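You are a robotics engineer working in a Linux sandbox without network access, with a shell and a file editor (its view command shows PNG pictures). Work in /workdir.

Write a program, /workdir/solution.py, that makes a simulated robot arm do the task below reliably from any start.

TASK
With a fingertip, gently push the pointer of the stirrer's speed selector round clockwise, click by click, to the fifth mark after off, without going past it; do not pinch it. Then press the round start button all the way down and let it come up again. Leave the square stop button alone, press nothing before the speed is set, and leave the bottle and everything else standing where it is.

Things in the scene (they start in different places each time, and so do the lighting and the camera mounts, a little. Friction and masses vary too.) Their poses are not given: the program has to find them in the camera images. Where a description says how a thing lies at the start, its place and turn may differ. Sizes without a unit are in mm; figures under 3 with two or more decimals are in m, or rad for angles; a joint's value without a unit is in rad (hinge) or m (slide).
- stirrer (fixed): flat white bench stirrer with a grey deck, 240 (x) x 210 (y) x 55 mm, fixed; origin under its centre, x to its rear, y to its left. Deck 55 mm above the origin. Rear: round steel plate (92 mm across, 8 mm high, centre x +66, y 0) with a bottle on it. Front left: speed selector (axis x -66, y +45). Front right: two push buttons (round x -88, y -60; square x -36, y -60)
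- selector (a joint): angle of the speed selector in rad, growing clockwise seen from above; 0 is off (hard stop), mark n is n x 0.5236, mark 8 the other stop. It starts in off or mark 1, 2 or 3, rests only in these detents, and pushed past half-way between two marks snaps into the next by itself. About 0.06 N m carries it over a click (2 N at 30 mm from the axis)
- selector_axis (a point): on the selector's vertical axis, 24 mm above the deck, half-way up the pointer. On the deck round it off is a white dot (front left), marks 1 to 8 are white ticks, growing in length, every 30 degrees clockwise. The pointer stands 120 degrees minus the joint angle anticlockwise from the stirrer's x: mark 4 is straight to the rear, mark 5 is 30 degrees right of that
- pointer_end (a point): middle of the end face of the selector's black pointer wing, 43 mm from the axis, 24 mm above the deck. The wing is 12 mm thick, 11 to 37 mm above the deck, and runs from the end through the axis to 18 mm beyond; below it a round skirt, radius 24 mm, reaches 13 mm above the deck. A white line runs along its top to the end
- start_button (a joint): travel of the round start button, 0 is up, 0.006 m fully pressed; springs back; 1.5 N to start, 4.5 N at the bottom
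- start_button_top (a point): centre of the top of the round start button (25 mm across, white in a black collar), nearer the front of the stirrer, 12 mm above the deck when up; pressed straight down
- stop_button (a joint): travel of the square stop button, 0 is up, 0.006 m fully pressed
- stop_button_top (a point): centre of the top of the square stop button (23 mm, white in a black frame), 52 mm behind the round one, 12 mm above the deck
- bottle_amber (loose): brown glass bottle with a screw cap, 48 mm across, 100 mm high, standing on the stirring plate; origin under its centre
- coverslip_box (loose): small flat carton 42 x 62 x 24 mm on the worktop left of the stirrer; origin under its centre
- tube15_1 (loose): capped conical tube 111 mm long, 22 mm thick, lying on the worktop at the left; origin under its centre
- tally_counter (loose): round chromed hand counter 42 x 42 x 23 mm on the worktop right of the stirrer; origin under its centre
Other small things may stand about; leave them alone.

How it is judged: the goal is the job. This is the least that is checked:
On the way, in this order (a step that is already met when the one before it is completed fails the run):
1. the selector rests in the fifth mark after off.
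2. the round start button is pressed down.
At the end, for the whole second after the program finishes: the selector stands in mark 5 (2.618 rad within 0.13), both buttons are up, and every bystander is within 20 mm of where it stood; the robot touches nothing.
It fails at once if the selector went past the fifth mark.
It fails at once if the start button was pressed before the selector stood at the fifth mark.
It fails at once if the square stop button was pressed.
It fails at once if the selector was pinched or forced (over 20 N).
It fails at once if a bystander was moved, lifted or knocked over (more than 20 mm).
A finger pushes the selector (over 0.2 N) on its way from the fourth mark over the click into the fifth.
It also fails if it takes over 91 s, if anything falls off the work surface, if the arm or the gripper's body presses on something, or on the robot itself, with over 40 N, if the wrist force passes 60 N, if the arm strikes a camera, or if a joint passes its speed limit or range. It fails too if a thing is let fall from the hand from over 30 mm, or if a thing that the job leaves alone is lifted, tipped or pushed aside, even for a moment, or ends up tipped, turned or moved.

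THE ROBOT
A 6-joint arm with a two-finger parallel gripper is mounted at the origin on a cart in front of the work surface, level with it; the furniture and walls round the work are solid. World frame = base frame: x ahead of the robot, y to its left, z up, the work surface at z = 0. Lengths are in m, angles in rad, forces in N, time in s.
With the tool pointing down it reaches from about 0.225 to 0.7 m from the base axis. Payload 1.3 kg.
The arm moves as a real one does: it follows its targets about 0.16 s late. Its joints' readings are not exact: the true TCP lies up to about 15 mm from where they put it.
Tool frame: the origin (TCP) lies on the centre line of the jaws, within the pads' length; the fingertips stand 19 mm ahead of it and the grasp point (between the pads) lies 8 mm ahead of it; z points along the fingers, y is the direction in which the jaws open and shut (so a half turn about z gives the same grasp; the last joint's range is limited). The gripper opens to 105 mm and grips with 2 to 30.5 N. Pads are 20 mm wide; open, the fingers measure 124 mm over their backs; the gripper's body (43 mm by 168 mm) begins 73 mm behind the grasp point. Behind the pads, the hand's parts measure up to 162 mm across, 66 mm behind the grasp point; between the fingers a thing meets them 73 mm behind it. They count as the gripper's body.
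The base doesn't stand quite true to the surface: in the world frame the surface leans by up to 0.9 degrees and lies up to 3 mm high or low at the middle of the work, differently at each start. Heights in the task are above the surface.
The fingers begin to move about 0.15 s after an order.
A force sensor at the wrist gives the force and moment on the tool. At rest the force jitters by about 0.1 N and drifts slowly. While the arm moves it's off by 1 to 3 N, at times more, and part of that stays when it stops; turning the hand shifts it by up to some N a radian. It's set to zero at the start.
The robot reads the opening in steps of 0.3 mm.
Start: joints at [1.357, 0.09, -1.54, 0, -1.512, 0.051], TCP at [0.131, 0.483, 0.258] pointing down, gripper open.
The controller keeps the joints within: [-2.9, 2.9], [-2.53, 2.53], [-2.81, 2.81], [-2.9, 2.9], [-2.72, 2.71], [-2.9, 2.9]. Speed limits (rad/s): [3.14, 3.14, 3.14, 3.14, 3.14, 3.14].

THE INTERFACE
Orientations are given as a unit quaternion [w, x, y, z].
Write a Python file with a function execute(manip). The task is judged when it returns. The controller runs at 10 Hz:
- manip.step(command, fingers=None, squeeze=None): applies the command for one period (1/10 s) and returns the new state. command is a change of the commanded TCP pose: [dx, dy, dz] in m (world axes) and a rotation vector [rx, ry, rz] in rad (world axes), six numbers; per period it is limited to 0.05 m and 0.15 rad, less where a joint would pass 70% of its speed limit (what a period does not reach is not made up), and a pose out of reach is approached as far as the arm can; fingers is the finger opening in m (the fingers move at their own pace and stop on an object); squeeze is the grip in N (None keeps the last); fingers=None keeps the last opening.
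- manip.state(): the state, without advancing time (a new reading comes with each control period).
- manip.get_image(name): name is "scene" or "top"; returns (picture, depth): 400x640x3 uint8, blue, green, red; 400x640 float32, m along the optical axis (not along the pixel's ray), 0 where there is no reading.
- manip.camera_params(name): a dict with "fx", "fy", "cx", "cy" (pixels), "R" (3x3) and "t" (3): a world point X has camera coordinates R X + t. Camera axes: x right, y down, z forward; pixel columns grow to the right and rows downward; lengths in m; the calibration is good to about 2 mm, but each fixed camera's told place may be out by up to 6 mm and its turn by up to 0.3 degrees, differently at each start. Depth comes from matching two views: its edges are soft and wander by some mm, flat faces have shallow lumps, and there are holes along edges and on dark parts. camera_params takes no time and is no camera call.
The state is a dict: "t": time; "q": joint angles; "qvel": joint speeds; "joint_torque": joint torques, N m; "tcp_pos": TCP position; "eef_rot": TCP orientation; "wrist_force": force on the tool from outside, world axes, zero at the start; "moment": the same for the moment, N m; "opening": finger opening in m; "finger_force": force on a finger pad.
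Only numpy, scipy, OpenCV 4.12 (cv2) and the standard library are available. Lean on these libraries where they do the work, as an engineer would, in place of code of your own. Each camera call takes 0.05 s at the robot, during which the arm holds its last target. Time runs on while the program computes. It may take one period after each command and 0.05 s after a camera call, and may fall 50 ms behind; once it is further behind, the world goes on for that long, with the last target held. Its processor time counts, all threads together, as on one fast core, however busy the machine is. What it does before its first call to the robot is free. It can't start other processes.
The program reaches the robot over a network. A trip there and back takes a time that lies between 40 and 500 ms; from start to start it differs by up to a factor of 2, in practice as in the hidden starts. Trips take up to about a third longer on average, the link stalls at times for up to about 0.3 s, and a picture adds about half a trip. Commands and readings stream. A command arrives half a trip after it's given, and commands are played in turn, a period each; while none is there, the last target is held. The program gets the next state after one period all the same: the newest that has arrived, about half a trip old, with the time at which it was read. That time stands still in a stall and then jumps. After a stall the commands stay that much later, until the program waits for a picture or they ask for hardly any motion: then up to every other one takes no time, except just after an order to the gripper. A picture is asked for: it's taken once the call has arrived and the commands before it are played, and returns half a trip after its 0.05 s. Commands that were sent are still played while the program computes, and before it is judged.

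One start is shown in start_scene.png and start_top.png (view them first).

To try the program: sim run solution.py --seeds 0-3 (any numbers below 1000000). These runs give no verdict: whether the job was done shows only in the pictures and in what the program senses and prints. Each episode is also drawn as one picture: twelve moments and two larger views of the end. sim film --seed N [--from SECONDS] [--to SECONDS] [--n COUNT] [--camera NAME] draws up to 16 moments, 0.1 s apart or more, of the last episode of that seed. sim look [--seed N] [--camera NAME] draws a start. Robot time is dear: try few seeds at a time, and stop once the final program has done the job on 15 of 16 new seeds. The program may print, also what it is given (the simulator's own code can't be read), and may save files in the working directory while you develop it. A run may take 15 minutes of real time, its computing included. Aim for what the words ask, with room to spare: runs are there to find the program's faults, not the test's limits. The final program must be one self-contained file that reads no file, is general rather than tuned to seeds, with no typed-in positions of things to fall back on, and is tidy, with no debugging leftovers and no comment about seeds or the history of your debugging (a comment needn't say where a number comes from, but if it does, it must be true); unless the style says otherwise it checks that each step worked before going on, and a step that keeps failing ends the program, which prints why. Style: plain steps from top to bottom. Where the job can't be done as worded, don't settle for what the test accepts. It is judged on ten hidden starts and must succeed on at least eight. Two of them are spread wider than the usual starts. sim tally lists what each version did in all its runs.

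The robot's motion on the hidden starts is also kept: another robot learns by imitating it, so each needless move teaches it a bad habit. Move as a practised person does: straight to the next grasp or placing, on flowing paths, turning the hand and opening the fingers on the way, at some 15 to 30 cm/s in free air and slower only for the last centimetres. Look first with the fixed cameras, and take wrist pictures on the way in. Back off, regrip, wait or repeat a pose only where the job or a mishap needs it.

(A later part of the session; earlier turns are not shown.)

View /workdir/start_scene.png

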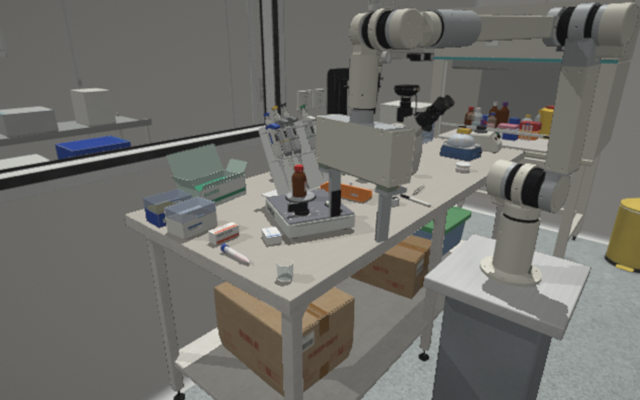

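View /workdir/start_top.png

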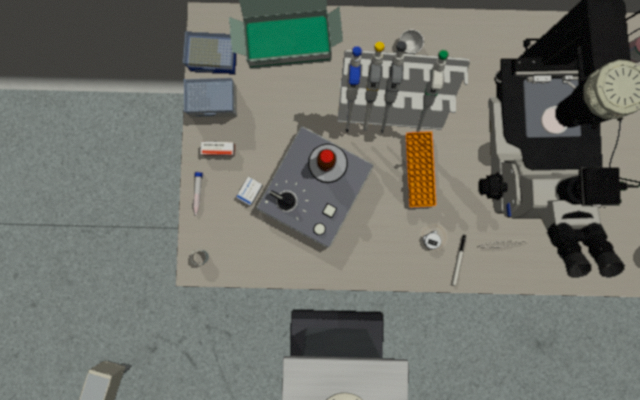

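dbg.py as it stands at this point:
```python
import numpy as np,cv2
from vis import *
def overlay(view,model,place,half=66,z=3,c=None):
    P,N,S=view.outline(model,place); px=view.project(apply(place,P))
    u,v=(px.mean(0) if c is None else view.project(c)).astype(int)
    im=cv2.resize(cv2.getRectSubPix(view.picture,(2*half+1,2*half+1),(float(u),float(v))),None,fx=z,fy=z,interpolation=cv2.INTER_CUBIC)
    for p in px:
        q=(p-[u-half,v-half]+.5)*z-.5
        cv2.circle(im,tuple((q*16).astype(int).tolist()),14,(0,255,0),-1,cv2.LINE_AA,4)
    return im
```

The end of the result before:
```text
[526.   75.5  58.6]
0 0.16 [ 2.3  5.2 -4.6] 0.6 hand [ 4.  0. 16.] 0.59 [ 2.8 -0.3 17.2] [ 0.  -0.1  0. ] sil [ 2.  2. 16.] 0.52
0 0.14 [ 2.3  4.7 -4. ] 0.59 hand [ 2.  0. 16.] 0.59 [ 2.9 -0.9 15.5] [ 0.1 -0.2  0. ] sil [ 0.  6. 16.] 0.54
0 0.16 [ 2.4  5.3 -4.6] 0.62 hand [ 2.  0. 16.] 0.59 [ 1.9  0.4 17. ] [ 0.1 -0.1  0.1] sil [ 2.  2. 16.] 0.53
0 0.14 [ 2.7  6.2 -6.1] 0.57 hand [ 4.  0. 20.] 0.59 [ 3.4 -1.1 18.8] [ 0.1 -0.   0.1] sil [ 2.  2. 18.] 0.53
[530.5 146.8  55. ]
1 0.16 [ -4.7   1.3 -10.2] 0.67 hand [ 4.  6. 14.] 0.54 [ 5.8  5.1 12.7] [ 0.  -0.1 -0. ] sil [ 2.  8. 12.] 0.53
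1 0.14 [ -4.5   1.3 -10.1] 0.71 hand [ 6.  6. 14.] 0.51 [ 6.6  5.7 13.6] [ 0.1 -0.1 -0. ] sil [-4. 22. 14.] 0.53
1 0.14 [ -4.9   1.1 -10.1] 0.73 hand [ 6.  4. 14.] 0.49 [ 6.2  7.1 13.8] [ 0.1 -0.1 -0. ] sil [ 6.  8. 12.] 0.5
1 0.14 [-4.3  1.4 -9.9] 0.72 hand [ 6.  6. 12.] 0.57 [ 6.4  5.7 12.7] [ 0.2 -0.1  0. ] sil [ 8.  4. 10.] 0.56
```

```bash
cd /workdir; cat > solution.py <<'E'
"""Set the stirrer's speed selector to mark 5 with a fingertip, then press the start button.

Neither the arm's readings nor the cameras' places are exact, so the outlines of the stirrer and
of the hand are fitted in both cameras and the fingertip is steered relative to the stirrer.

Frames: the deck frame is the stirrer's frame raised to its deck; the hand frame has its origin
between the closed fingertips, z up and y along the jaws' travel. Selector angles are in marks.
"""
import copy

import cv2
import numpy as np
from scipy.ndimage import map_coordinates
from scipy.optimize import least_squares
from scipy.spatial.transform import Rotation

PERIOD = 0.1
FREE_SPEED, NEAR_SPEED, PUSH_SPEED = 0.25, 0.08, 0.03
TURN_SPEED = 1.0

DECK_HEIGHT = 0.055
AXIS = np.array([-0.066, 0.045, 0.0])
BUTTON = np.array([-0.088, -0.060, 0.012])
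BUTTON_TRAVEL = 0.006
GOAL_MARK = 5

TIP_AHEAD = 0.019                   # fingertips ahead of the TCP
PUSH_EDGE = (0.010, -0.0095, 0)     # the edge of one finger that pushes, in the hand frame
PUSH_RADIUS = 0.038                 # where it meets the pointer
PUSH_HEIGHT = 0.023                 # above the skirt, below the pointer's top
CLEAR_HEIGHT = 0.052                # above the pointer
LOOK_HEIGHT = 0.065                 # above the pointer even before the arm's error is known

DARK, EITHER, BRIGHT = -1, 0, 1     # a part's shade against its surroundings


class StepFailed(Exception):
    pass


# ---- Shapes ----

def pose(position, yaw=0.0):
    matrix = np.eye(4)
    matrix[:3, :3] = Rotation.from_euler("z", yaw).as_matrix()
    matrix[:3, 3] = position
    return matrix


def apply(matrix, points):
    return np.asarray(points) @ matrix[:3, :3].T + matrix[:3, 3]


def lattice(xs, ys, zs):
    return np.stack(np.meshgrid(xs, ys, zs), axis=-1).reshape(-1, 3)


def cylinder(x, y, radius, zs):
    turn = np.linspace(0, 2 * np.pi, 20, endpoint=False)
    return np.array([(x + radius * np.cos(a), y + radius * np.sin(a), z) for a in turn for z in zs])


def pointer_angle(mark):
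    return np.radians(120 - 30 * mark)


def wing(mark):
    return apply(pose(AXIS, pointer_angle(mark)), lattice((-0.018, 0.043), (-0.006, 0.006), (0.011, 0.037)))


# A model is a list of parts; a part is a list of convex solids and a shade.
SKIRT = cylinder(*AXIS[:2], 0.024, (0.002, 0.013))
PANEL = [
    ([lattice((-0.118, 0.118), (-0.103, 0.103), (0,))], DARK),                      # grey deck
    ([cylinder(0.066, 0, 0.046, (0.003, 0.008))], BRIGHT),                          # plate
    ([cylinder(*BUTTON[:2], 0.0125, (0.006, 0.012))], BRIGHT),                      # start button
    ([lattice((-0.0475, -0.0245), (-0.0715, -0.0485), (0.006, 0.012))], BRIGHT),    # stop button
]
FINGERS = lattice((-0.010, 0.010), (-0.0095, 0.0095), (0, 0.088))
BODY = lattice((-0.0215, 0.0215), (-0.084, 0.084), (0.088, 0.160))
BODY_TOP = lattice((-0.0215, 0.0215), (-0.084, 0.084), (0.160,))


# ---- Seeing ----

def slopes(image):
    return [cv2.Sobel(image, -1, dx, 1 - dx, scale=1 / 8) for dx in (1, 0)]


class View:
    """One picture from a fixed camera."""

    def __init__(self, manip, name):
        picture, self.depth = manip.get_image(name)
        params = manip.camera_params(name)
        self.focal = np.array([params["fx"], params["fy"]])
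        self.centre = np.array([params["cx"], params["cy"]])
        self.camera = np.eye(4)
        self.camera[:3, :3], self.camera[:3, 3] = params["R"], params["t"]
        self.tone = picture.astype(np.float32) + 30
        self.slopes = slopes(self.tone) / cv2.blur(self.tone, (15, 15))

    def project(self, points):
        seen = apply(self.camera, points)
        return seen[..., :2] / seen[..., 2:] * self.focal + self.centre

    def cloud(self):
        pixels = np.dstack(np.meshgrid(*map(np.arange, self.depth.shape[::-1])))
        rays = np.dstack([(pixels - self.centre) / self.focal, np.ones(self.depth.shape)])
        return apply(np.linalg.inv(self.camera), rays * self.depth[..., None])

    def silhouette(self, point):
        """The same view, bright wherever something is nearer than 0.1 m beyond the point."""
        near = (self.depth > 0) & (self.depth < apply(self.camera, point)[2] + 0.1)
        view = copy.copy(self)
        view.slopes = slopes(cv2.GaussianBlur(np.dstack([near.astype(np.float32) / 2] * 3), (0, 0), 2))
        return view

    def outline(self, model, place):
        """Points along the outlines of the model's parts, their inward normals and their shades."""
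        found = []
        for solids, shade in model:
            flats = [self.project(apply(place, solid)).astype(np.float32) for solid in solids]
            hulls = [cv2.convexHull(flat, returnPoints=False).ravel() for flat in flats]
            for solid, flat, hull in zip(solids, flats, hulls):
                others = [f[h] for f, h in zip(flats, hulls) if f is not flat]
                for a, b in zip(hull, np.roll(hull, -1)):
                    along = flat[b] - flat[a]
                    length = np.linalg.norm(along)
                    count = np.ceil(length / 2.5)
                    for u in (np.arange(count) + 0.5) / count:
                        pixel = (flat[a] + u * along).tolist()
                        if all(cv2.pointPolygonTest(other, pixel, True) < -1 for other in others):
                            point = solid[a] + u * (solid[b] - solid[a])
                            found.append([*point, -along[1] / length, along[0] / length, shade])
        found = np.array(found)
        return found[:, :3], found[:, 3:5], found[:, 5]

    def contrast(self, pixels, normals, shades):
        """Edge strength across each outline point's normal, at pixels[point, sample]."""
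        pixels, normals = pixels.astype(np.float32), normals.astype(np.float32)
        across = sum(cv2.remap(slope, pixels, None, cv2.INTER_LINEAR) * normals[:, k, None, None]
                     for k, slope in enumerate(self.slopes))
        signed = np.maximum(across.mean(axis=2) * shades[:, None], 0)
        return np.where(shades[:, None] == EITHER, np.sqrt((across ** 2).mean(axis=2)), signed) / 0.08

    def scores(self, model, place, reach):
        """How well (0 to 1) the outline lies on edges, for each shift of up to `reach` pixels."""
        points, normals, shades = self.outline(model, place)
        steps = np.arange(-reach, reach + 1)
        shifts = np.dstack(np.meshgrid(steps, steps)).reshape(-1, 2)
        strength = self.contrast(self.project(apply(place, points))[:, None] + shifts, normals, shades)
        return np.tanh(strength).mean(axis=0).reshape(len(steps), -1)

    def match(self, model, place, reach):
        """Outline points, normals, the edge pixels found within `reach` of them, and weights."""
        points, normals, shades = self.outline(model, place)
        pixels = self.project(apply(place, points))
        steps = np.arange(-reach, reach + 0.01, 0.25)
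        strength = self.contrast(pixels[:, None] + steps[:, None] * normals[:, None], normals, shades)
        peak = strength.max(axis=1)
        crest = np.maximum(strength - 0.7 * peak[:, None], 0) + 1e-9
        edges = pixels + normals * (crest @ steps / crest.sum(axis=1))[:, None]
        return points, normals, edges, np.tanh(peak) * (abs(steps[strength.argmax(axis=1)]) < reach)


def search(sightings, guess, span):
    """Slide a thing by up to span (x, y, z) to where it best fits all (view, model) sightings."""
    grid = lattice(*[np.arange(-s, s + 0.001, 0.002) for s in span])
    total = 0
    for view, model in sightings:
        middle = apply(guess, model[0][0][0].mean(axis=0))
        shifts = view.project(middle + grid) - view.project(middle)
        reach = int(abs(shifts).max()) + 1
        total += map_coordinates(view.scores(model, guess, reach), (shifts + reach).T[::-1], order=1)
    return pose(grid[total.argmax()]) @ guess, total.max() / len(sightings)


def refine(sightings, found, guess, slack):
    """Fit the pose from `found` to a fraction of a pixel, held to `guess` with slack (m, rad)."""
    def moved(change):
        matrix = pose(change[:3])
        matrix[:3, :3] = Rotation.from_rotvec(change[3:]).as_matrix()
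        return guess @ matrix

    def residuals(change):
        place = moved(change)
        misses = np.concatenate([((view.project(apply(place, points)) - edges) * normals).sum(axis=1) * weights
                                 for view, points, normals, edges, weights in matches])
        return np.r_[0.4 * np.arcsinh(misses / 0.4), change / slack]

    change = np.r_[apply(np.linalg.inv(guess), found[:3, 3]), 0, 0, 0]
    for reach in (2, 2, 1.5, 1.5):
        matches = [(view, *view.match(model, moved(change), reach)) for view, model in sightings]
        change = least_squares(residuals, change, x_scale=slack, max_nfev=8).x
    return moved(change)


def find_deck(top):
    """The deck frame: roughly from the largest patch at the deck's height, exactly from its outlines."""
    cloud = top.cloud()
    height = cloud[..., 2]
    bench = np.median(height[abs(height) < 0.03])
    level = (np.hypot(cloud[..., 0], cloud[..., 1]) < 0.9) & (abs(height - bench - DECK_HEIGHT) < 0.02)
    if not level.any():
        raise StepFailed("nothing as high as the stirrer is in view")
    size = int(0.25 * top.focal[0] / np.median(top.depth[level]))
    patch = cv2.getStructuringElement(cv2.MORPH_ELLIPSE, (size, size))
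    cover = cv2.filter2D(level.astype(np.float32), -1, patch, borderType=cv2.BORDER_CONSTANT)
    x, y, _ = cloud[level][cover[level].argmax()]
    sightings = [(top, PANEL + [([SKIRT], DARK)])]
    found, score = max((search(sightings, pose((x, y, DECK_HEIGHT), yaw), (0.02, 0.02, 0))
                        for yaw in np.radians(np.arange(-75, 76, 3))), key=lambda result: result[1])
    if score < 0.35:
        raise StepFailed("the stirrer was not found in the top view")
    return refine(sightings, found, found, np.array([0.01, 0.01, 0.002, 0.005, 0.005, 0.05]))


def align(scene, deck):
    """Correct the scene camera's place so that it sees the stirrer where the top camera does."""
    sightings = [(scene, PANEL + [([SKIRT], DARK)])]
    found, score = search(sightings, deck, (0.02, 0.02, 0.016))
    if score < 0.35:
        raise StepFailed("the stirrer was not found in the scene view")
    scene.camera = scene.camera @ refine(sightings, found, deck, np.full(6, 0.003)) @ np.linalg.inv(deck)


def read_mark(view, deck):
    return int(np.argmax([view.scores([([wing(mark), SKIRT], DARK)], deck, 1).max() for mark in range(9)]))


def find_fingertip(scene, top, guess):
    """Where the fingertip truly is. Depth silhouettes keep the search off shadows and clutter."""
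    edges = [(scene, [([BODY, FINGERS], EITHER), ([BODY_TOP], EITHER)]), (top, [([BODY_TOP], BRIGHT)])]
    silhouettes = [(scene.silhouette(guess[:3, 3]), [([BODY, FINGERS], BRIGHT)]),
                   (top.silhouette(apply(guess, BODY_TOP[0])), [([BODY], BRIGHT)])]
    found, score = search(edges + silhouettes, guess, (0.03, 0.03, 0.034))
    if score < 0.33:
        raise StepFailed("the hand was not found above the stirrer")
    return refine(edges, found, guess, np.array([0.02, 0.02, 0.02, 0.004, 0.004, 0.004]))[:3, 3]


# ---- Moving ----

class Hand:
    """The closed hand, pointing down, steered by (x, y, z, yaw) of its fingertip in the deck frame."""

    def __init__(self, manip, deck):
        self.manip, self.deck = manip, deck
        self.deck_yaw = np.arctan2(deck[1, 0], deck[0, 0])
        self.state = manip.state()
        tool = Rotation.from_quat(self.state["eef_rot"], scalar_first=True)
        x_axis, tip = tool.apply([1, 0, 0]), self.state["tcp_pos"] + tool.apply([0, 0, TIP_AHEAD])
        self.at = np.r_[apply(np.linalg.inv(deck), tip), np.arctan2(x_axis[1], x_axis[0]) - self.deck_yaw]

    def pose(self):
        return self.deck @ pose(self.at[:3], self.at[3])

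    def correct(self, fingertip):
        self.at[:3] = apply(np.linalg.inv(self.deck), fingertip)

    def force(self):
        return np.array(self.state["wrist_force"])

    def step(self, change):
        self.state = self.manip.step(np.r_[self.deck[:3, :3] @ change[:3], 0, 0, change[3]], fingers=0.0)
        self.at += change

    def hold(self, periods):
        for _ in range(periods):
            self.step(np.zeros(4))

    def follow(self, legs, force_limit=None):
        """Flow through (target, speed) legs with rounded corners."""
        points = np.array([self.at] + [target for target, _ in legs])
        moves = np.diff(points, axis=0)
        durations = np.maximum(np.linalg.norm(moves[:, :3], axis=1) / [speed for _, speed in legs],
                               abs(moves[:, 3]) / TURN_SPEED)
        times = np.r_[0, np.cumsum(durations)]
        ticks = np.linspace(0, times[-1], int(times[-1] / PERIOD) + 2)
        window = np.array([1, 2, 3, 2, 1]) / 9
        changes = np.transpose([np.convolve(np.diff(np.interp(ticks, times, axis)), window) for axis in points.T])
        unloaded = self.force()
        for change in changes:
            self.step(change)
            if force_limit and np.linalg.norm(self.force() - unloaded) > force_limit:
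                return False
        return True


def pushing(mark, height=PUSH_HEIGHT):
    """Hand target at which one finger's outer edge touches the pointer standing at `mark`.

    The hand stays turned clockwise of the pointer, so the other finger never touches it.
    """
    angle = pointer_angle(mark)
    yaw = angle - np.radians(55 - 8 * mark)
    contact = apply(pose(AXIS, angle), (PUSH_RADIUS, 0.006, height))
    return np.r_[contact - apply(pose((0, 0, 0), yaw), PUSH_EDGE), yaw]


def over_button(height, yaw):
    return np.r_[BUTTON[:2], height, yaw]


def execute(manip):
    top = View(manip, "top")
    deck = find_deck(top)
    mark = read_mark(top, deck)
    hand = Hand(manip, deck)

    hand.follow([(pushing(mark - 0.55, LOOK_HEIGHT), FREE_SPEED)])
    hand.hold(2)
    top, scene = View(manip, "top"), View(manip, "scene")
    align(scene, deck)
    was = hand.at.copy()
    hand.correct(find_fingertip(scene, top, hand.pose()))
    print("mark", mark, read_mark(scene, deck), "offset", (hand.at - was).round(4) * 1000, np.degrees(hand.deck_yaw))
    manip.note("fit", deck=deck, at=hand.at.copy(), mark=mark)

    end = 4.8
    legs = [(pushing(mark - 0.55, CLEAR_HEIGHT - 0.005), NEAR_SPEED), (pushing(mark - 0.5), NEAR_SPEED)]
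    legs += [(pushing(m), PUSH_SPEED) for m in np.linspace(mark - 0.4, end, 30)]
    assert hand.follow(legs, 12)
    hand.hold(2)
    yaw = hand.at[3]
    hand.follow([(pushing(end - 0.2, CLEAR_HEIGHT + 0.005), NEAR_SPEED * 1.5),
                 (np.r_[-0.07, -0.02, CLEAR_HEIGHT, yaw], 0.18), (over_button(0.026, yaw), 0.15)])
    scene = View(manip, "scene")
    View(manip, "top")
    align(scene, deck)
    now = read_mark(scene, deck)
    print("now", now)
    manip.note("button")
    if now == 5:
        unloaded = hand.force()
        hand.follow([(over_button(0.016, yaw), 0.04)])
        while hand.force()[2] - unloaded[2] < 9 and hand.at[2] > -0.006:
            hand.step(np.array([0, 0, -0.0004, 0]))
        hand.hold(8)
        hand.follow([(over_button(0.06, yaw), NEAR_SPEED)])
        View(manip, "scene")
E
cat > wrap.py <<'E'
import sys
tail='''

_execute=execute
def execute(manip):
    import pickle,os
    rec={'steps':[],'images':[],'notes':[]}
    class M:
        def step(s,c,fingers=None,squeeze=None):
            st=manip.step(c,fingers=fingers,squeeze=squeeze); rec['steps'].append((np.array(c),st)); return st
        def state(s): 
            st=manip.state(); rec.setdefault('s0',st); return st
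        def get_image(s,n):
            r=manip.get_image(n); rec['images'].append((n,len(rec['steps']),r,manip.camera_params(n))); return r
        def camera_params(s,n): return manip.camera_params(n)
        def note(s,n,**k): rec['notes'].append((n,len(rec['steps']),k))
    m=M()
    _c=Hand.correct
    def c(self,f):
        was=self.at.copy(); _c(self,f); m.note('correct',was=was,at=self.at.copy(),deck=self.deck)
    Hand.correct=c
    try: _execute(m)
    finally:
        Hand.correct=_c
        name='%s_%05d'%(TAG,int(abs(rec['images'][0][3]['t'][0])*1e7)%100000)
        print('rec',name)
        pickle.dump(rec,open('/workdir/d/'+name+'.pkl','wb'))
'''
open('rec.py','w').write(open('solution.py').read()+f'\nTAG={sys.argv[1]!r}\n'+tail)
E
python3 wrap.py a; sim run rec.py --seeds 2-5
```

```text
seed 2: ran (15.82 s, 0.69 s of it while the program computed)
  peaks (forces smoothed over 0.04 s; joint_speed as a share of its limit): {'wrist_N': 16.25, 'joint_speed': 0.17}
  printed:
    mark 2 1 offset [ 5.9  6.5 16.   0. ] 1.0929122282700965
    now 5
    rec a_99415
seed 3: ran (18.06 s, 0.68 s of it while the program computed)
  peaks (forces smoothed over 0.04 s; joint_speed as a share of its limit): {'wrist_N': 17.3, 'joint_speed': 0.25}
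  printed:
    mark 0 0 offset [ 2.  -0.5 15.7  0. ] 17.182523488171906
    now 5
    rec a_97008
seed 4: ran (16.97 s, 0.68 s of it while the program computed)
  peaks (forces smoothed over 0.04 s; joint_speed as a share of its limit): {'wrist_N': 22.85, 'joint_speed': 0.17}
  printed:
    mark 2 2 offset [-3.3  6.8  9.8  0. ] 3.00000000000007
    now 5
    rec a_23828
seed 5: ran (19.12 s, 0.66 s of it while the program computed)
  peaks (forces smoothed over 0.04 s; joint_speed as a share of its limit): {'wrist_N': 20.42, 'joint_speed': 0.18}
  printed:
    mark 0 0 offset [ 2.8  3.6 12.1  0. ] -20.999999999999865
    now 5
    rec a_13242
seed 2 drawn, picture: /workdir/pics/film_16_2.png
seed 3 drawn, picture: /workdir/pics/film_16_3.png
seed 4 drawn, picture: /workdir/pics/film_16_4.png
seed 5 drawn, picture: /workdir/pics/film_16_5.png
4 run
```

```bash
cd /workdir; python3 -c "import matplotlib;print(matplotlib.__version__)"; cat > pl.py <<'E'
import pickle,sys,glob,numpy as np,cv2
import solution as S
from scipy.spatial.transform import Rotation
np.set_printoptions(precision=1,suppress=True,linewidth=200)
def load(f):
    r=pickle.load(open(f,'rb'))
    n,i,k=[x for x in r['notes'] if x[0]=='correct'][0]
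    deck=k['deck']; st=[s for _,s in r['steps']]
    def tip(s):
        R=Rotation.from_quat(s['eef_rot'],scalar_first=True); x=R.apply([1,0,0])
        return np.r_[S.apply(np.linalg.inv(deck),s['tcp_pos']+R.apply([0,0,.019])),np.arctan2(x[1],x[0])-np.arctan2(deck[1,0],deck[0,0])]
    P=np.array([tip(s) for s in st]); P+=np.r_[(k['at']-P[i+1])[:3],0]
    C=np.cumsum([np.r_[deck[:3,:3].T@c[:3],c[5]] for c,_ in r['steps']],0); C+=k['at']-C[i-1]
    F=np.array([deck[:3,:3].T@s['wrist_force'] for s in st]); F-=F[i+1]
    E=np.array([S.apply(S.pose(p[:3],p[3]),S.PUSH_EDGE)-S.AXIS for p in P])
    rad=np.hypot(E[:,0],E[:,1]); ang=np.arctan2(E[:,1],E[:,0])-np.arcsin(np.clip(.006/rad,-1,1))
    mark=(120-np.degrees(ang))/30
    Ft=F[:,0]*-np.sin(ang)+F[:,1]*np.cos(ang)
    return dict(r=r,i=i,P=P,C=C,F=F,mark=mark,Ft=Ft,rad=rad,t=np.array([s['t'] for s in st]))
def panel(xs,ys,xr,yr,xt,yt,title,W=900,H=300):
    im=np.full((H,W,3),255,np.uint8)
    f=lambda x,y:(int((x-xr[0])/(xr[1]-xr[0])*W),int(H-(y-yr[0])/(yr[1]-yr[0])*H))
    for x in np.arange(np.ceil(xr[0]/xt)*xt,xr[1],xt): cv2.line(im,f(x,yr[0]),f(x,yr[1]),(210,)*3); cv2.putText(im,'%g'%x,(f(x,0)[0]+2,H-4),0,.45,(0,0,0))
    for y in np.arange(np.ceil(yr[0]/yt)*yt,yr[1],yt): cv2.line(im,f(xr[0],y),f(xr[1],y),(210,)*3); cv2.putText(im,'%g'%y,(2,f(0,y)[1]-2),0,.45,(0,0,0))
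    for y,c in zip(ys,[(200,0,0),(0,0,220),(0,150,0)]):
        pts=[f(a,b) for a,b in zip(xs,y)]; cv2.polylines(im,[np.array(pts)],False,c,1,cv2.LINE_AA)
        for p in pts: cv2.circle(im,p,2,c,-1)
    cv2.putText(im,title,(60,18),0,.55,(0,0,0)); cv2.rectangle(im,(0,0),(W-1,H-1),(0,0,0))
    return im
if __name__=='__main__':
    rows=[]; fs=sorted(glob.glob(f'd/{sys.argv[1]}*.pkl')); H=min(300,1900//len(fs))
    for f in fs:
        d=load(f); P=d['P']; n=np.arange(len(P))
        s=(n>d['i'])&(P[:,2]<.036)&(P[:,1]>0); b=(n>d['i'])&(P[:,1]<-.04)&(P[:,2]<.03)
        rows.append(np.hstack([panel(d['mark'][s],[d['Ft'][s],d['F'][s,2]],(-.7,5.3),(-2,5),.5,1,f,H=H),panel(P[b,2]*1000,[d['F'][b,2],(P[b,2]-d['C'][b,2])*1000],(-2,30),(-3,25),2,5,'button',H=H)]))
    cv2.imwrite('d/v0.png',np.vstack(rows))
E
python3 pl.py a
```

View /workdir/d/v0.png

View /workdir/pics/film_16_5.png

```text
Traceback (most recent call last):
  File "<string>", line 1, in <module>
    import matplotlib;print(matplotlib.__version__)
    ^^^^^^^^^^^^^^^^^
ModuleNotFoundError: No module named 'matplotlib'
```

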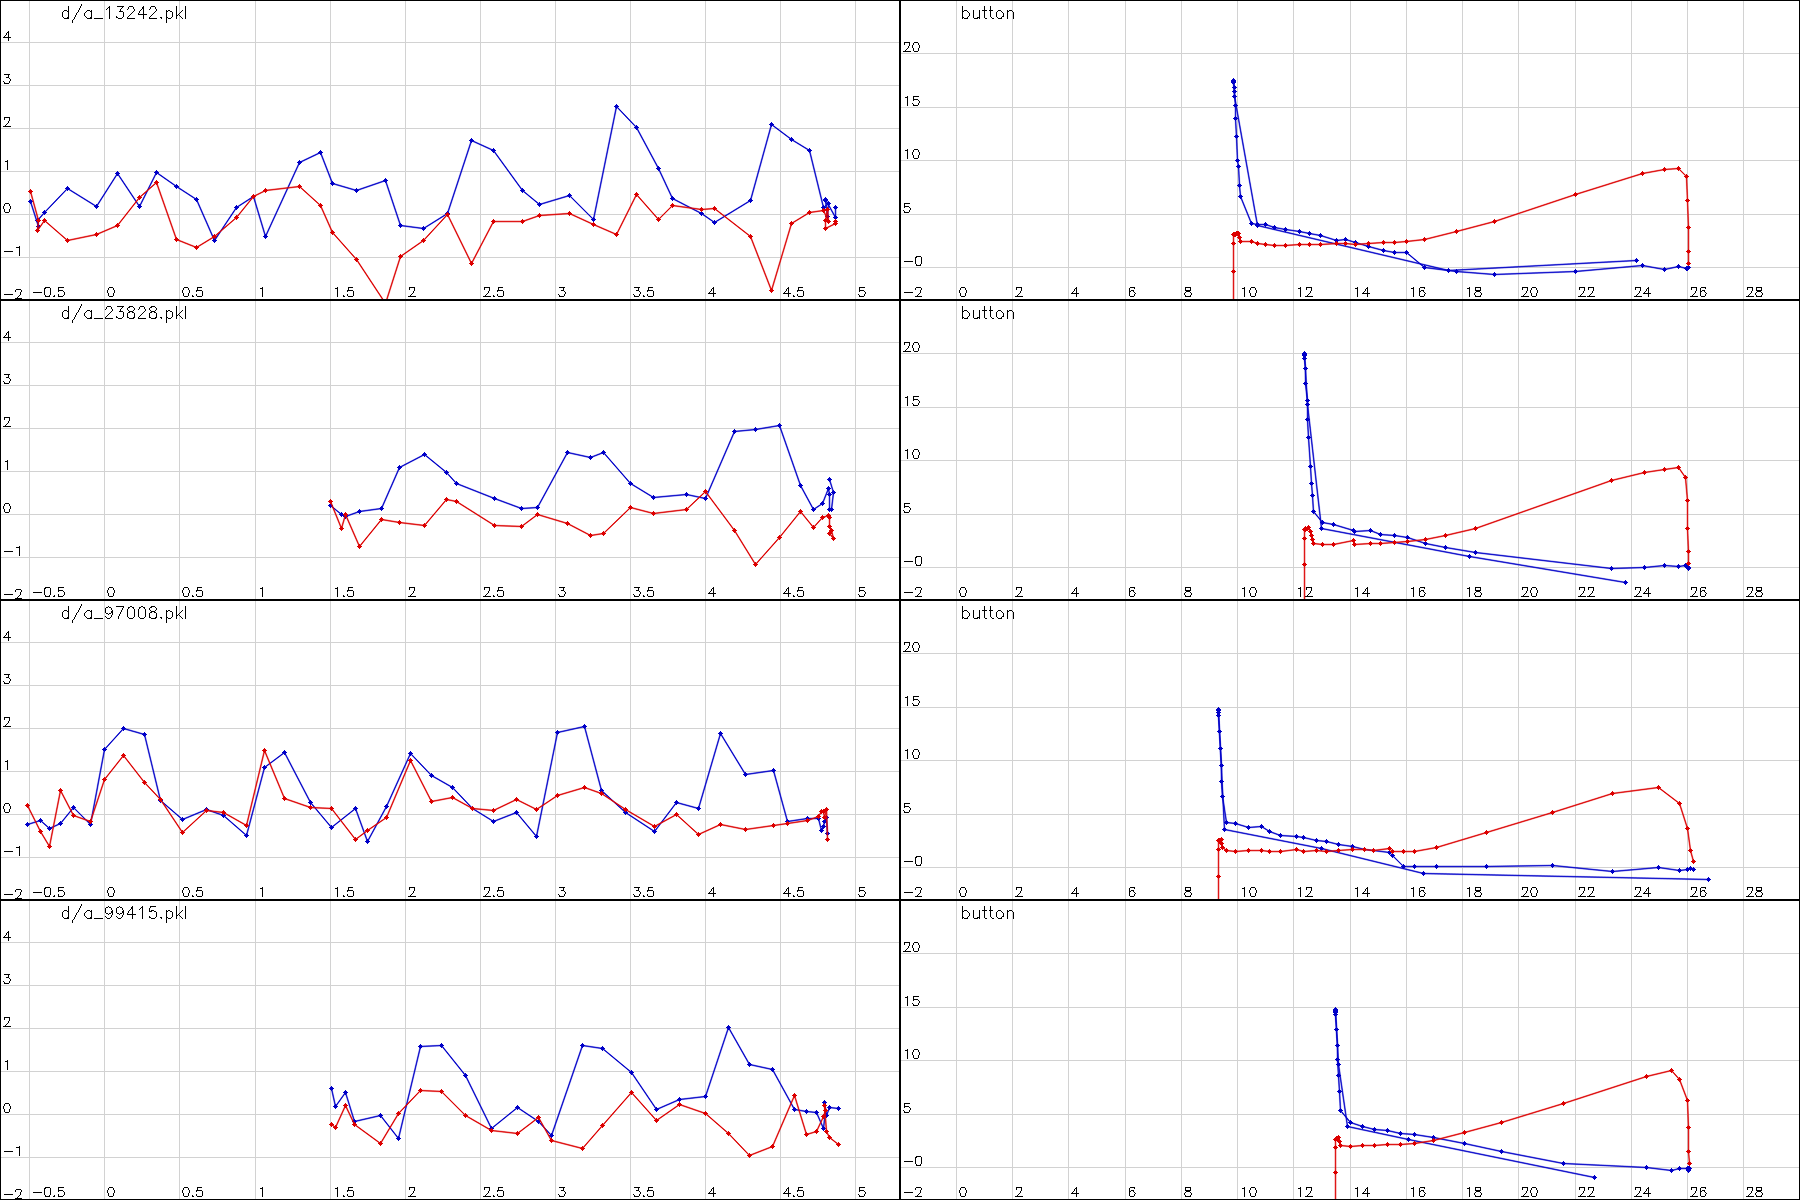

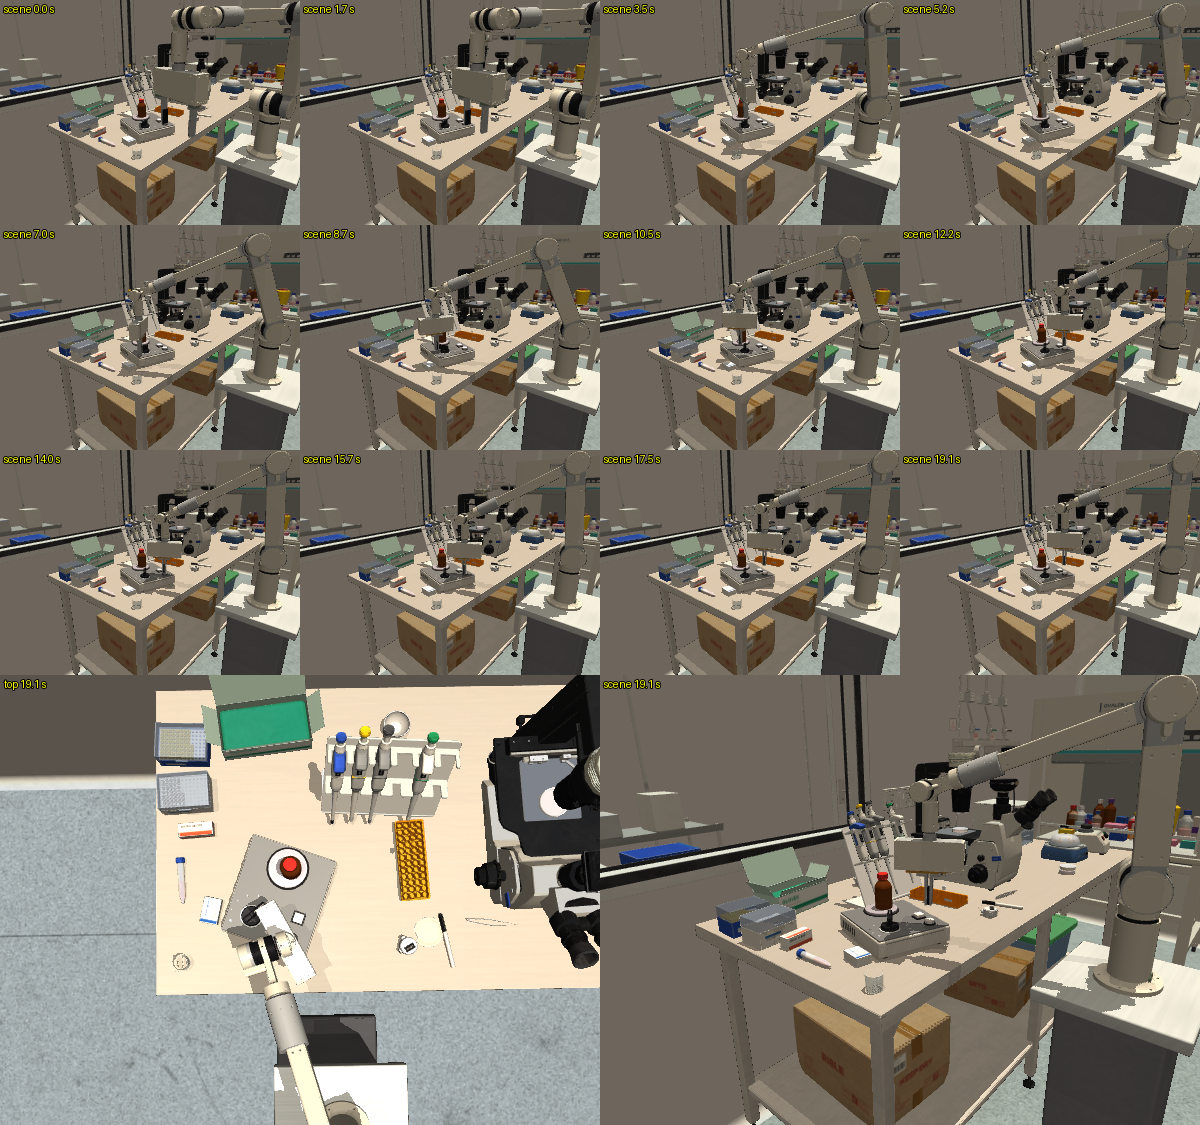

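```bash
cd /workdir; python3 - <<'E'
s=open('solution.py').read()
s=s.replace("change = least_squares(residuals, change, x_scale=slack, max_nfev=8).x","change = change + least_squares(lambda more: residuals(change + more), np.zeros(6), x_scale=slack, max_nfev=8).x")
open('solution.py','w').write(s)
E
cat > off.py <<'E'
import pickle,sys,glob,numpy as np,cv2
import solution as S
from solution import *
from pl import load
from dbg import overlay
np.set_printoptions(precision=1,suppress=True,linewidth=200)
class Fake:
    def __init__(s,e): s.e=e
    def get_image(s,n): return s.e[2]
    def camera_params(s,n): return s.e[3]
def view(e):
    v=View(Fake(e),e[0]); v.picture=e[2][0]; return v
def cmdpose(d,i):
    r=d['r']; k=[x for x in r['notes'] if x[0]=='correct'][0][2]
    c=d['C'][i-1]-k['at']+k['was']; return k['deck']@pose(c[:3],c[3]), k['deck'][:3,:3]@(k['at']-k['was'])[:3]
if __name__=='__main__':
  rows=[]
  for f in sorted(glob.glob(f'd/{sys.argv[1]}*.pkl')):
    d=load(f); im=d['r']['images']; top0=view(im[0]); deck=find_deck(top0)
    old=[x for x in d['r']['notes'] if x[0]=='correct'][0][2]['deck']
    bottom=d['P'][d['F'][:,2].argmax(),2]
    print(f,deck[:3,3]*1000,np.degrees(Rotation.from_matrix(deck[:3,:3]).as_rotvec()),'old',old[:3,3]*1000,'bottom-6',round(bottom*1000-6,1))
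    row=[]
    for a,b in ((1,2),(4,3)):
        t,s=view(im[a]),view(im[b]); c0=s.camera.copy(); align(s,deck); g,o=cmdpose(d,im[a][1])
        tip=find_fingertip(s,t,g); M=np.linalg.inv(c0)@s.camera
        print('   align',(apply(M,deck[:3,3])-deck[:3,3])*1000,np.degrees(Rotation.from_matrix(M[:3,:3]).as_rotvec()),'offset',(tip-g[:3,3])*1000,'used',o*1000, 'true z',round((o[2]-bottom+.006+deck[2,3]-old[2,3])*1000,1))
        g[:3,3]=tip
        x=overlay(s,[([BODY,FINGERS],0)],g,59,4,apply(g,[0,0,.05])); y=overlay(s,PANEL+[([SKIRT],0)],deck,59,4,apply(g,[0,0,.05]))
        row+=[np.where((y==[0,255,0]).all(2,keepdims=True)|(abs(y.astype(int)-x).sum(2,keepdims=True)>0)&(y[...,1:2]>x[...,1:2]),y,x),overlay(t,[([BODY_TOP],0)],g,59,4)]
    rows.append(np.hstack(row))
  cv2.imwrite('d/v0.png',np.vstack(rows[:4]))
E
python3 off.py a
```

View /workdir/d/v0.png

```text
d/a_13242.pkl [555.4 140.4  56.7] [  0.1  -0.  -20. ] old [554.8 140.1  55. ] bottom-6 3.9
   align [ 3.3  2.7 -1.2] [0. 0. 0.] offset [ 8.5 -1.2 12.7] used [ 4.   2.4 12.1] true z 9.9
   align [ 2.9  2.4 -0.9] [0.  0.1 0. ] offset [10.1  9.3 19.2] used [ 4.   2.4 12.1] true z 9.9
d/a_23828.pkl [502.6 136.7  57.1] [0.  0.  4.1] old [503.5 137.1  55. ] bottom-6 6.4
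   align [4.3 2.1 2.3] [-0.1  0.1  0.1] offset [-4.3  6.  11.9] used [-3.7  6.7  9.8] true z 5.5
   align [4.6 2.2 1.9] [-0.1  0.1  0.1] offset [-0.2  8.9 15.5] used [-3.7  6.7  9.8] true z 5.5
d/a_97008.pkl [526.1  75.5  56.7] [-0.  -0.  17.2] old [526.1  75.5  56.7] bottom-6 3.3
   align [ 2.4  4.4 -2.9] [-0. -0.  0.] offset [ 2.   0.1 15.7] used [ 2.   0.1 15.7] true z 12.3
   align [ 3.4  5.8 -4.2] [-0.1 -0.1 -0. ] offset [ 5.1  3.3 23.1] used [ 2.   0.1 15.7] true z 12.3
d/a_99415.pkl [530.5 146.8  55. ] [-0.  -0.   1.1] old [530.5 146.8  55. ] bottom-6 7.5
   align [ -4.8   1.1 -10.1] [ 0.2 -0.1 -0.1] offset [ 5.7  6.6 16. ] used [ 5.7  6.6 16. ] true z 8.5
   align [ -4.8   1.1 -10. ] [ 0.1 -0.1 -0. ] offset [10.6  9.3 17.5] used [ 5.7  6.6 16. ] true z 8.5
```

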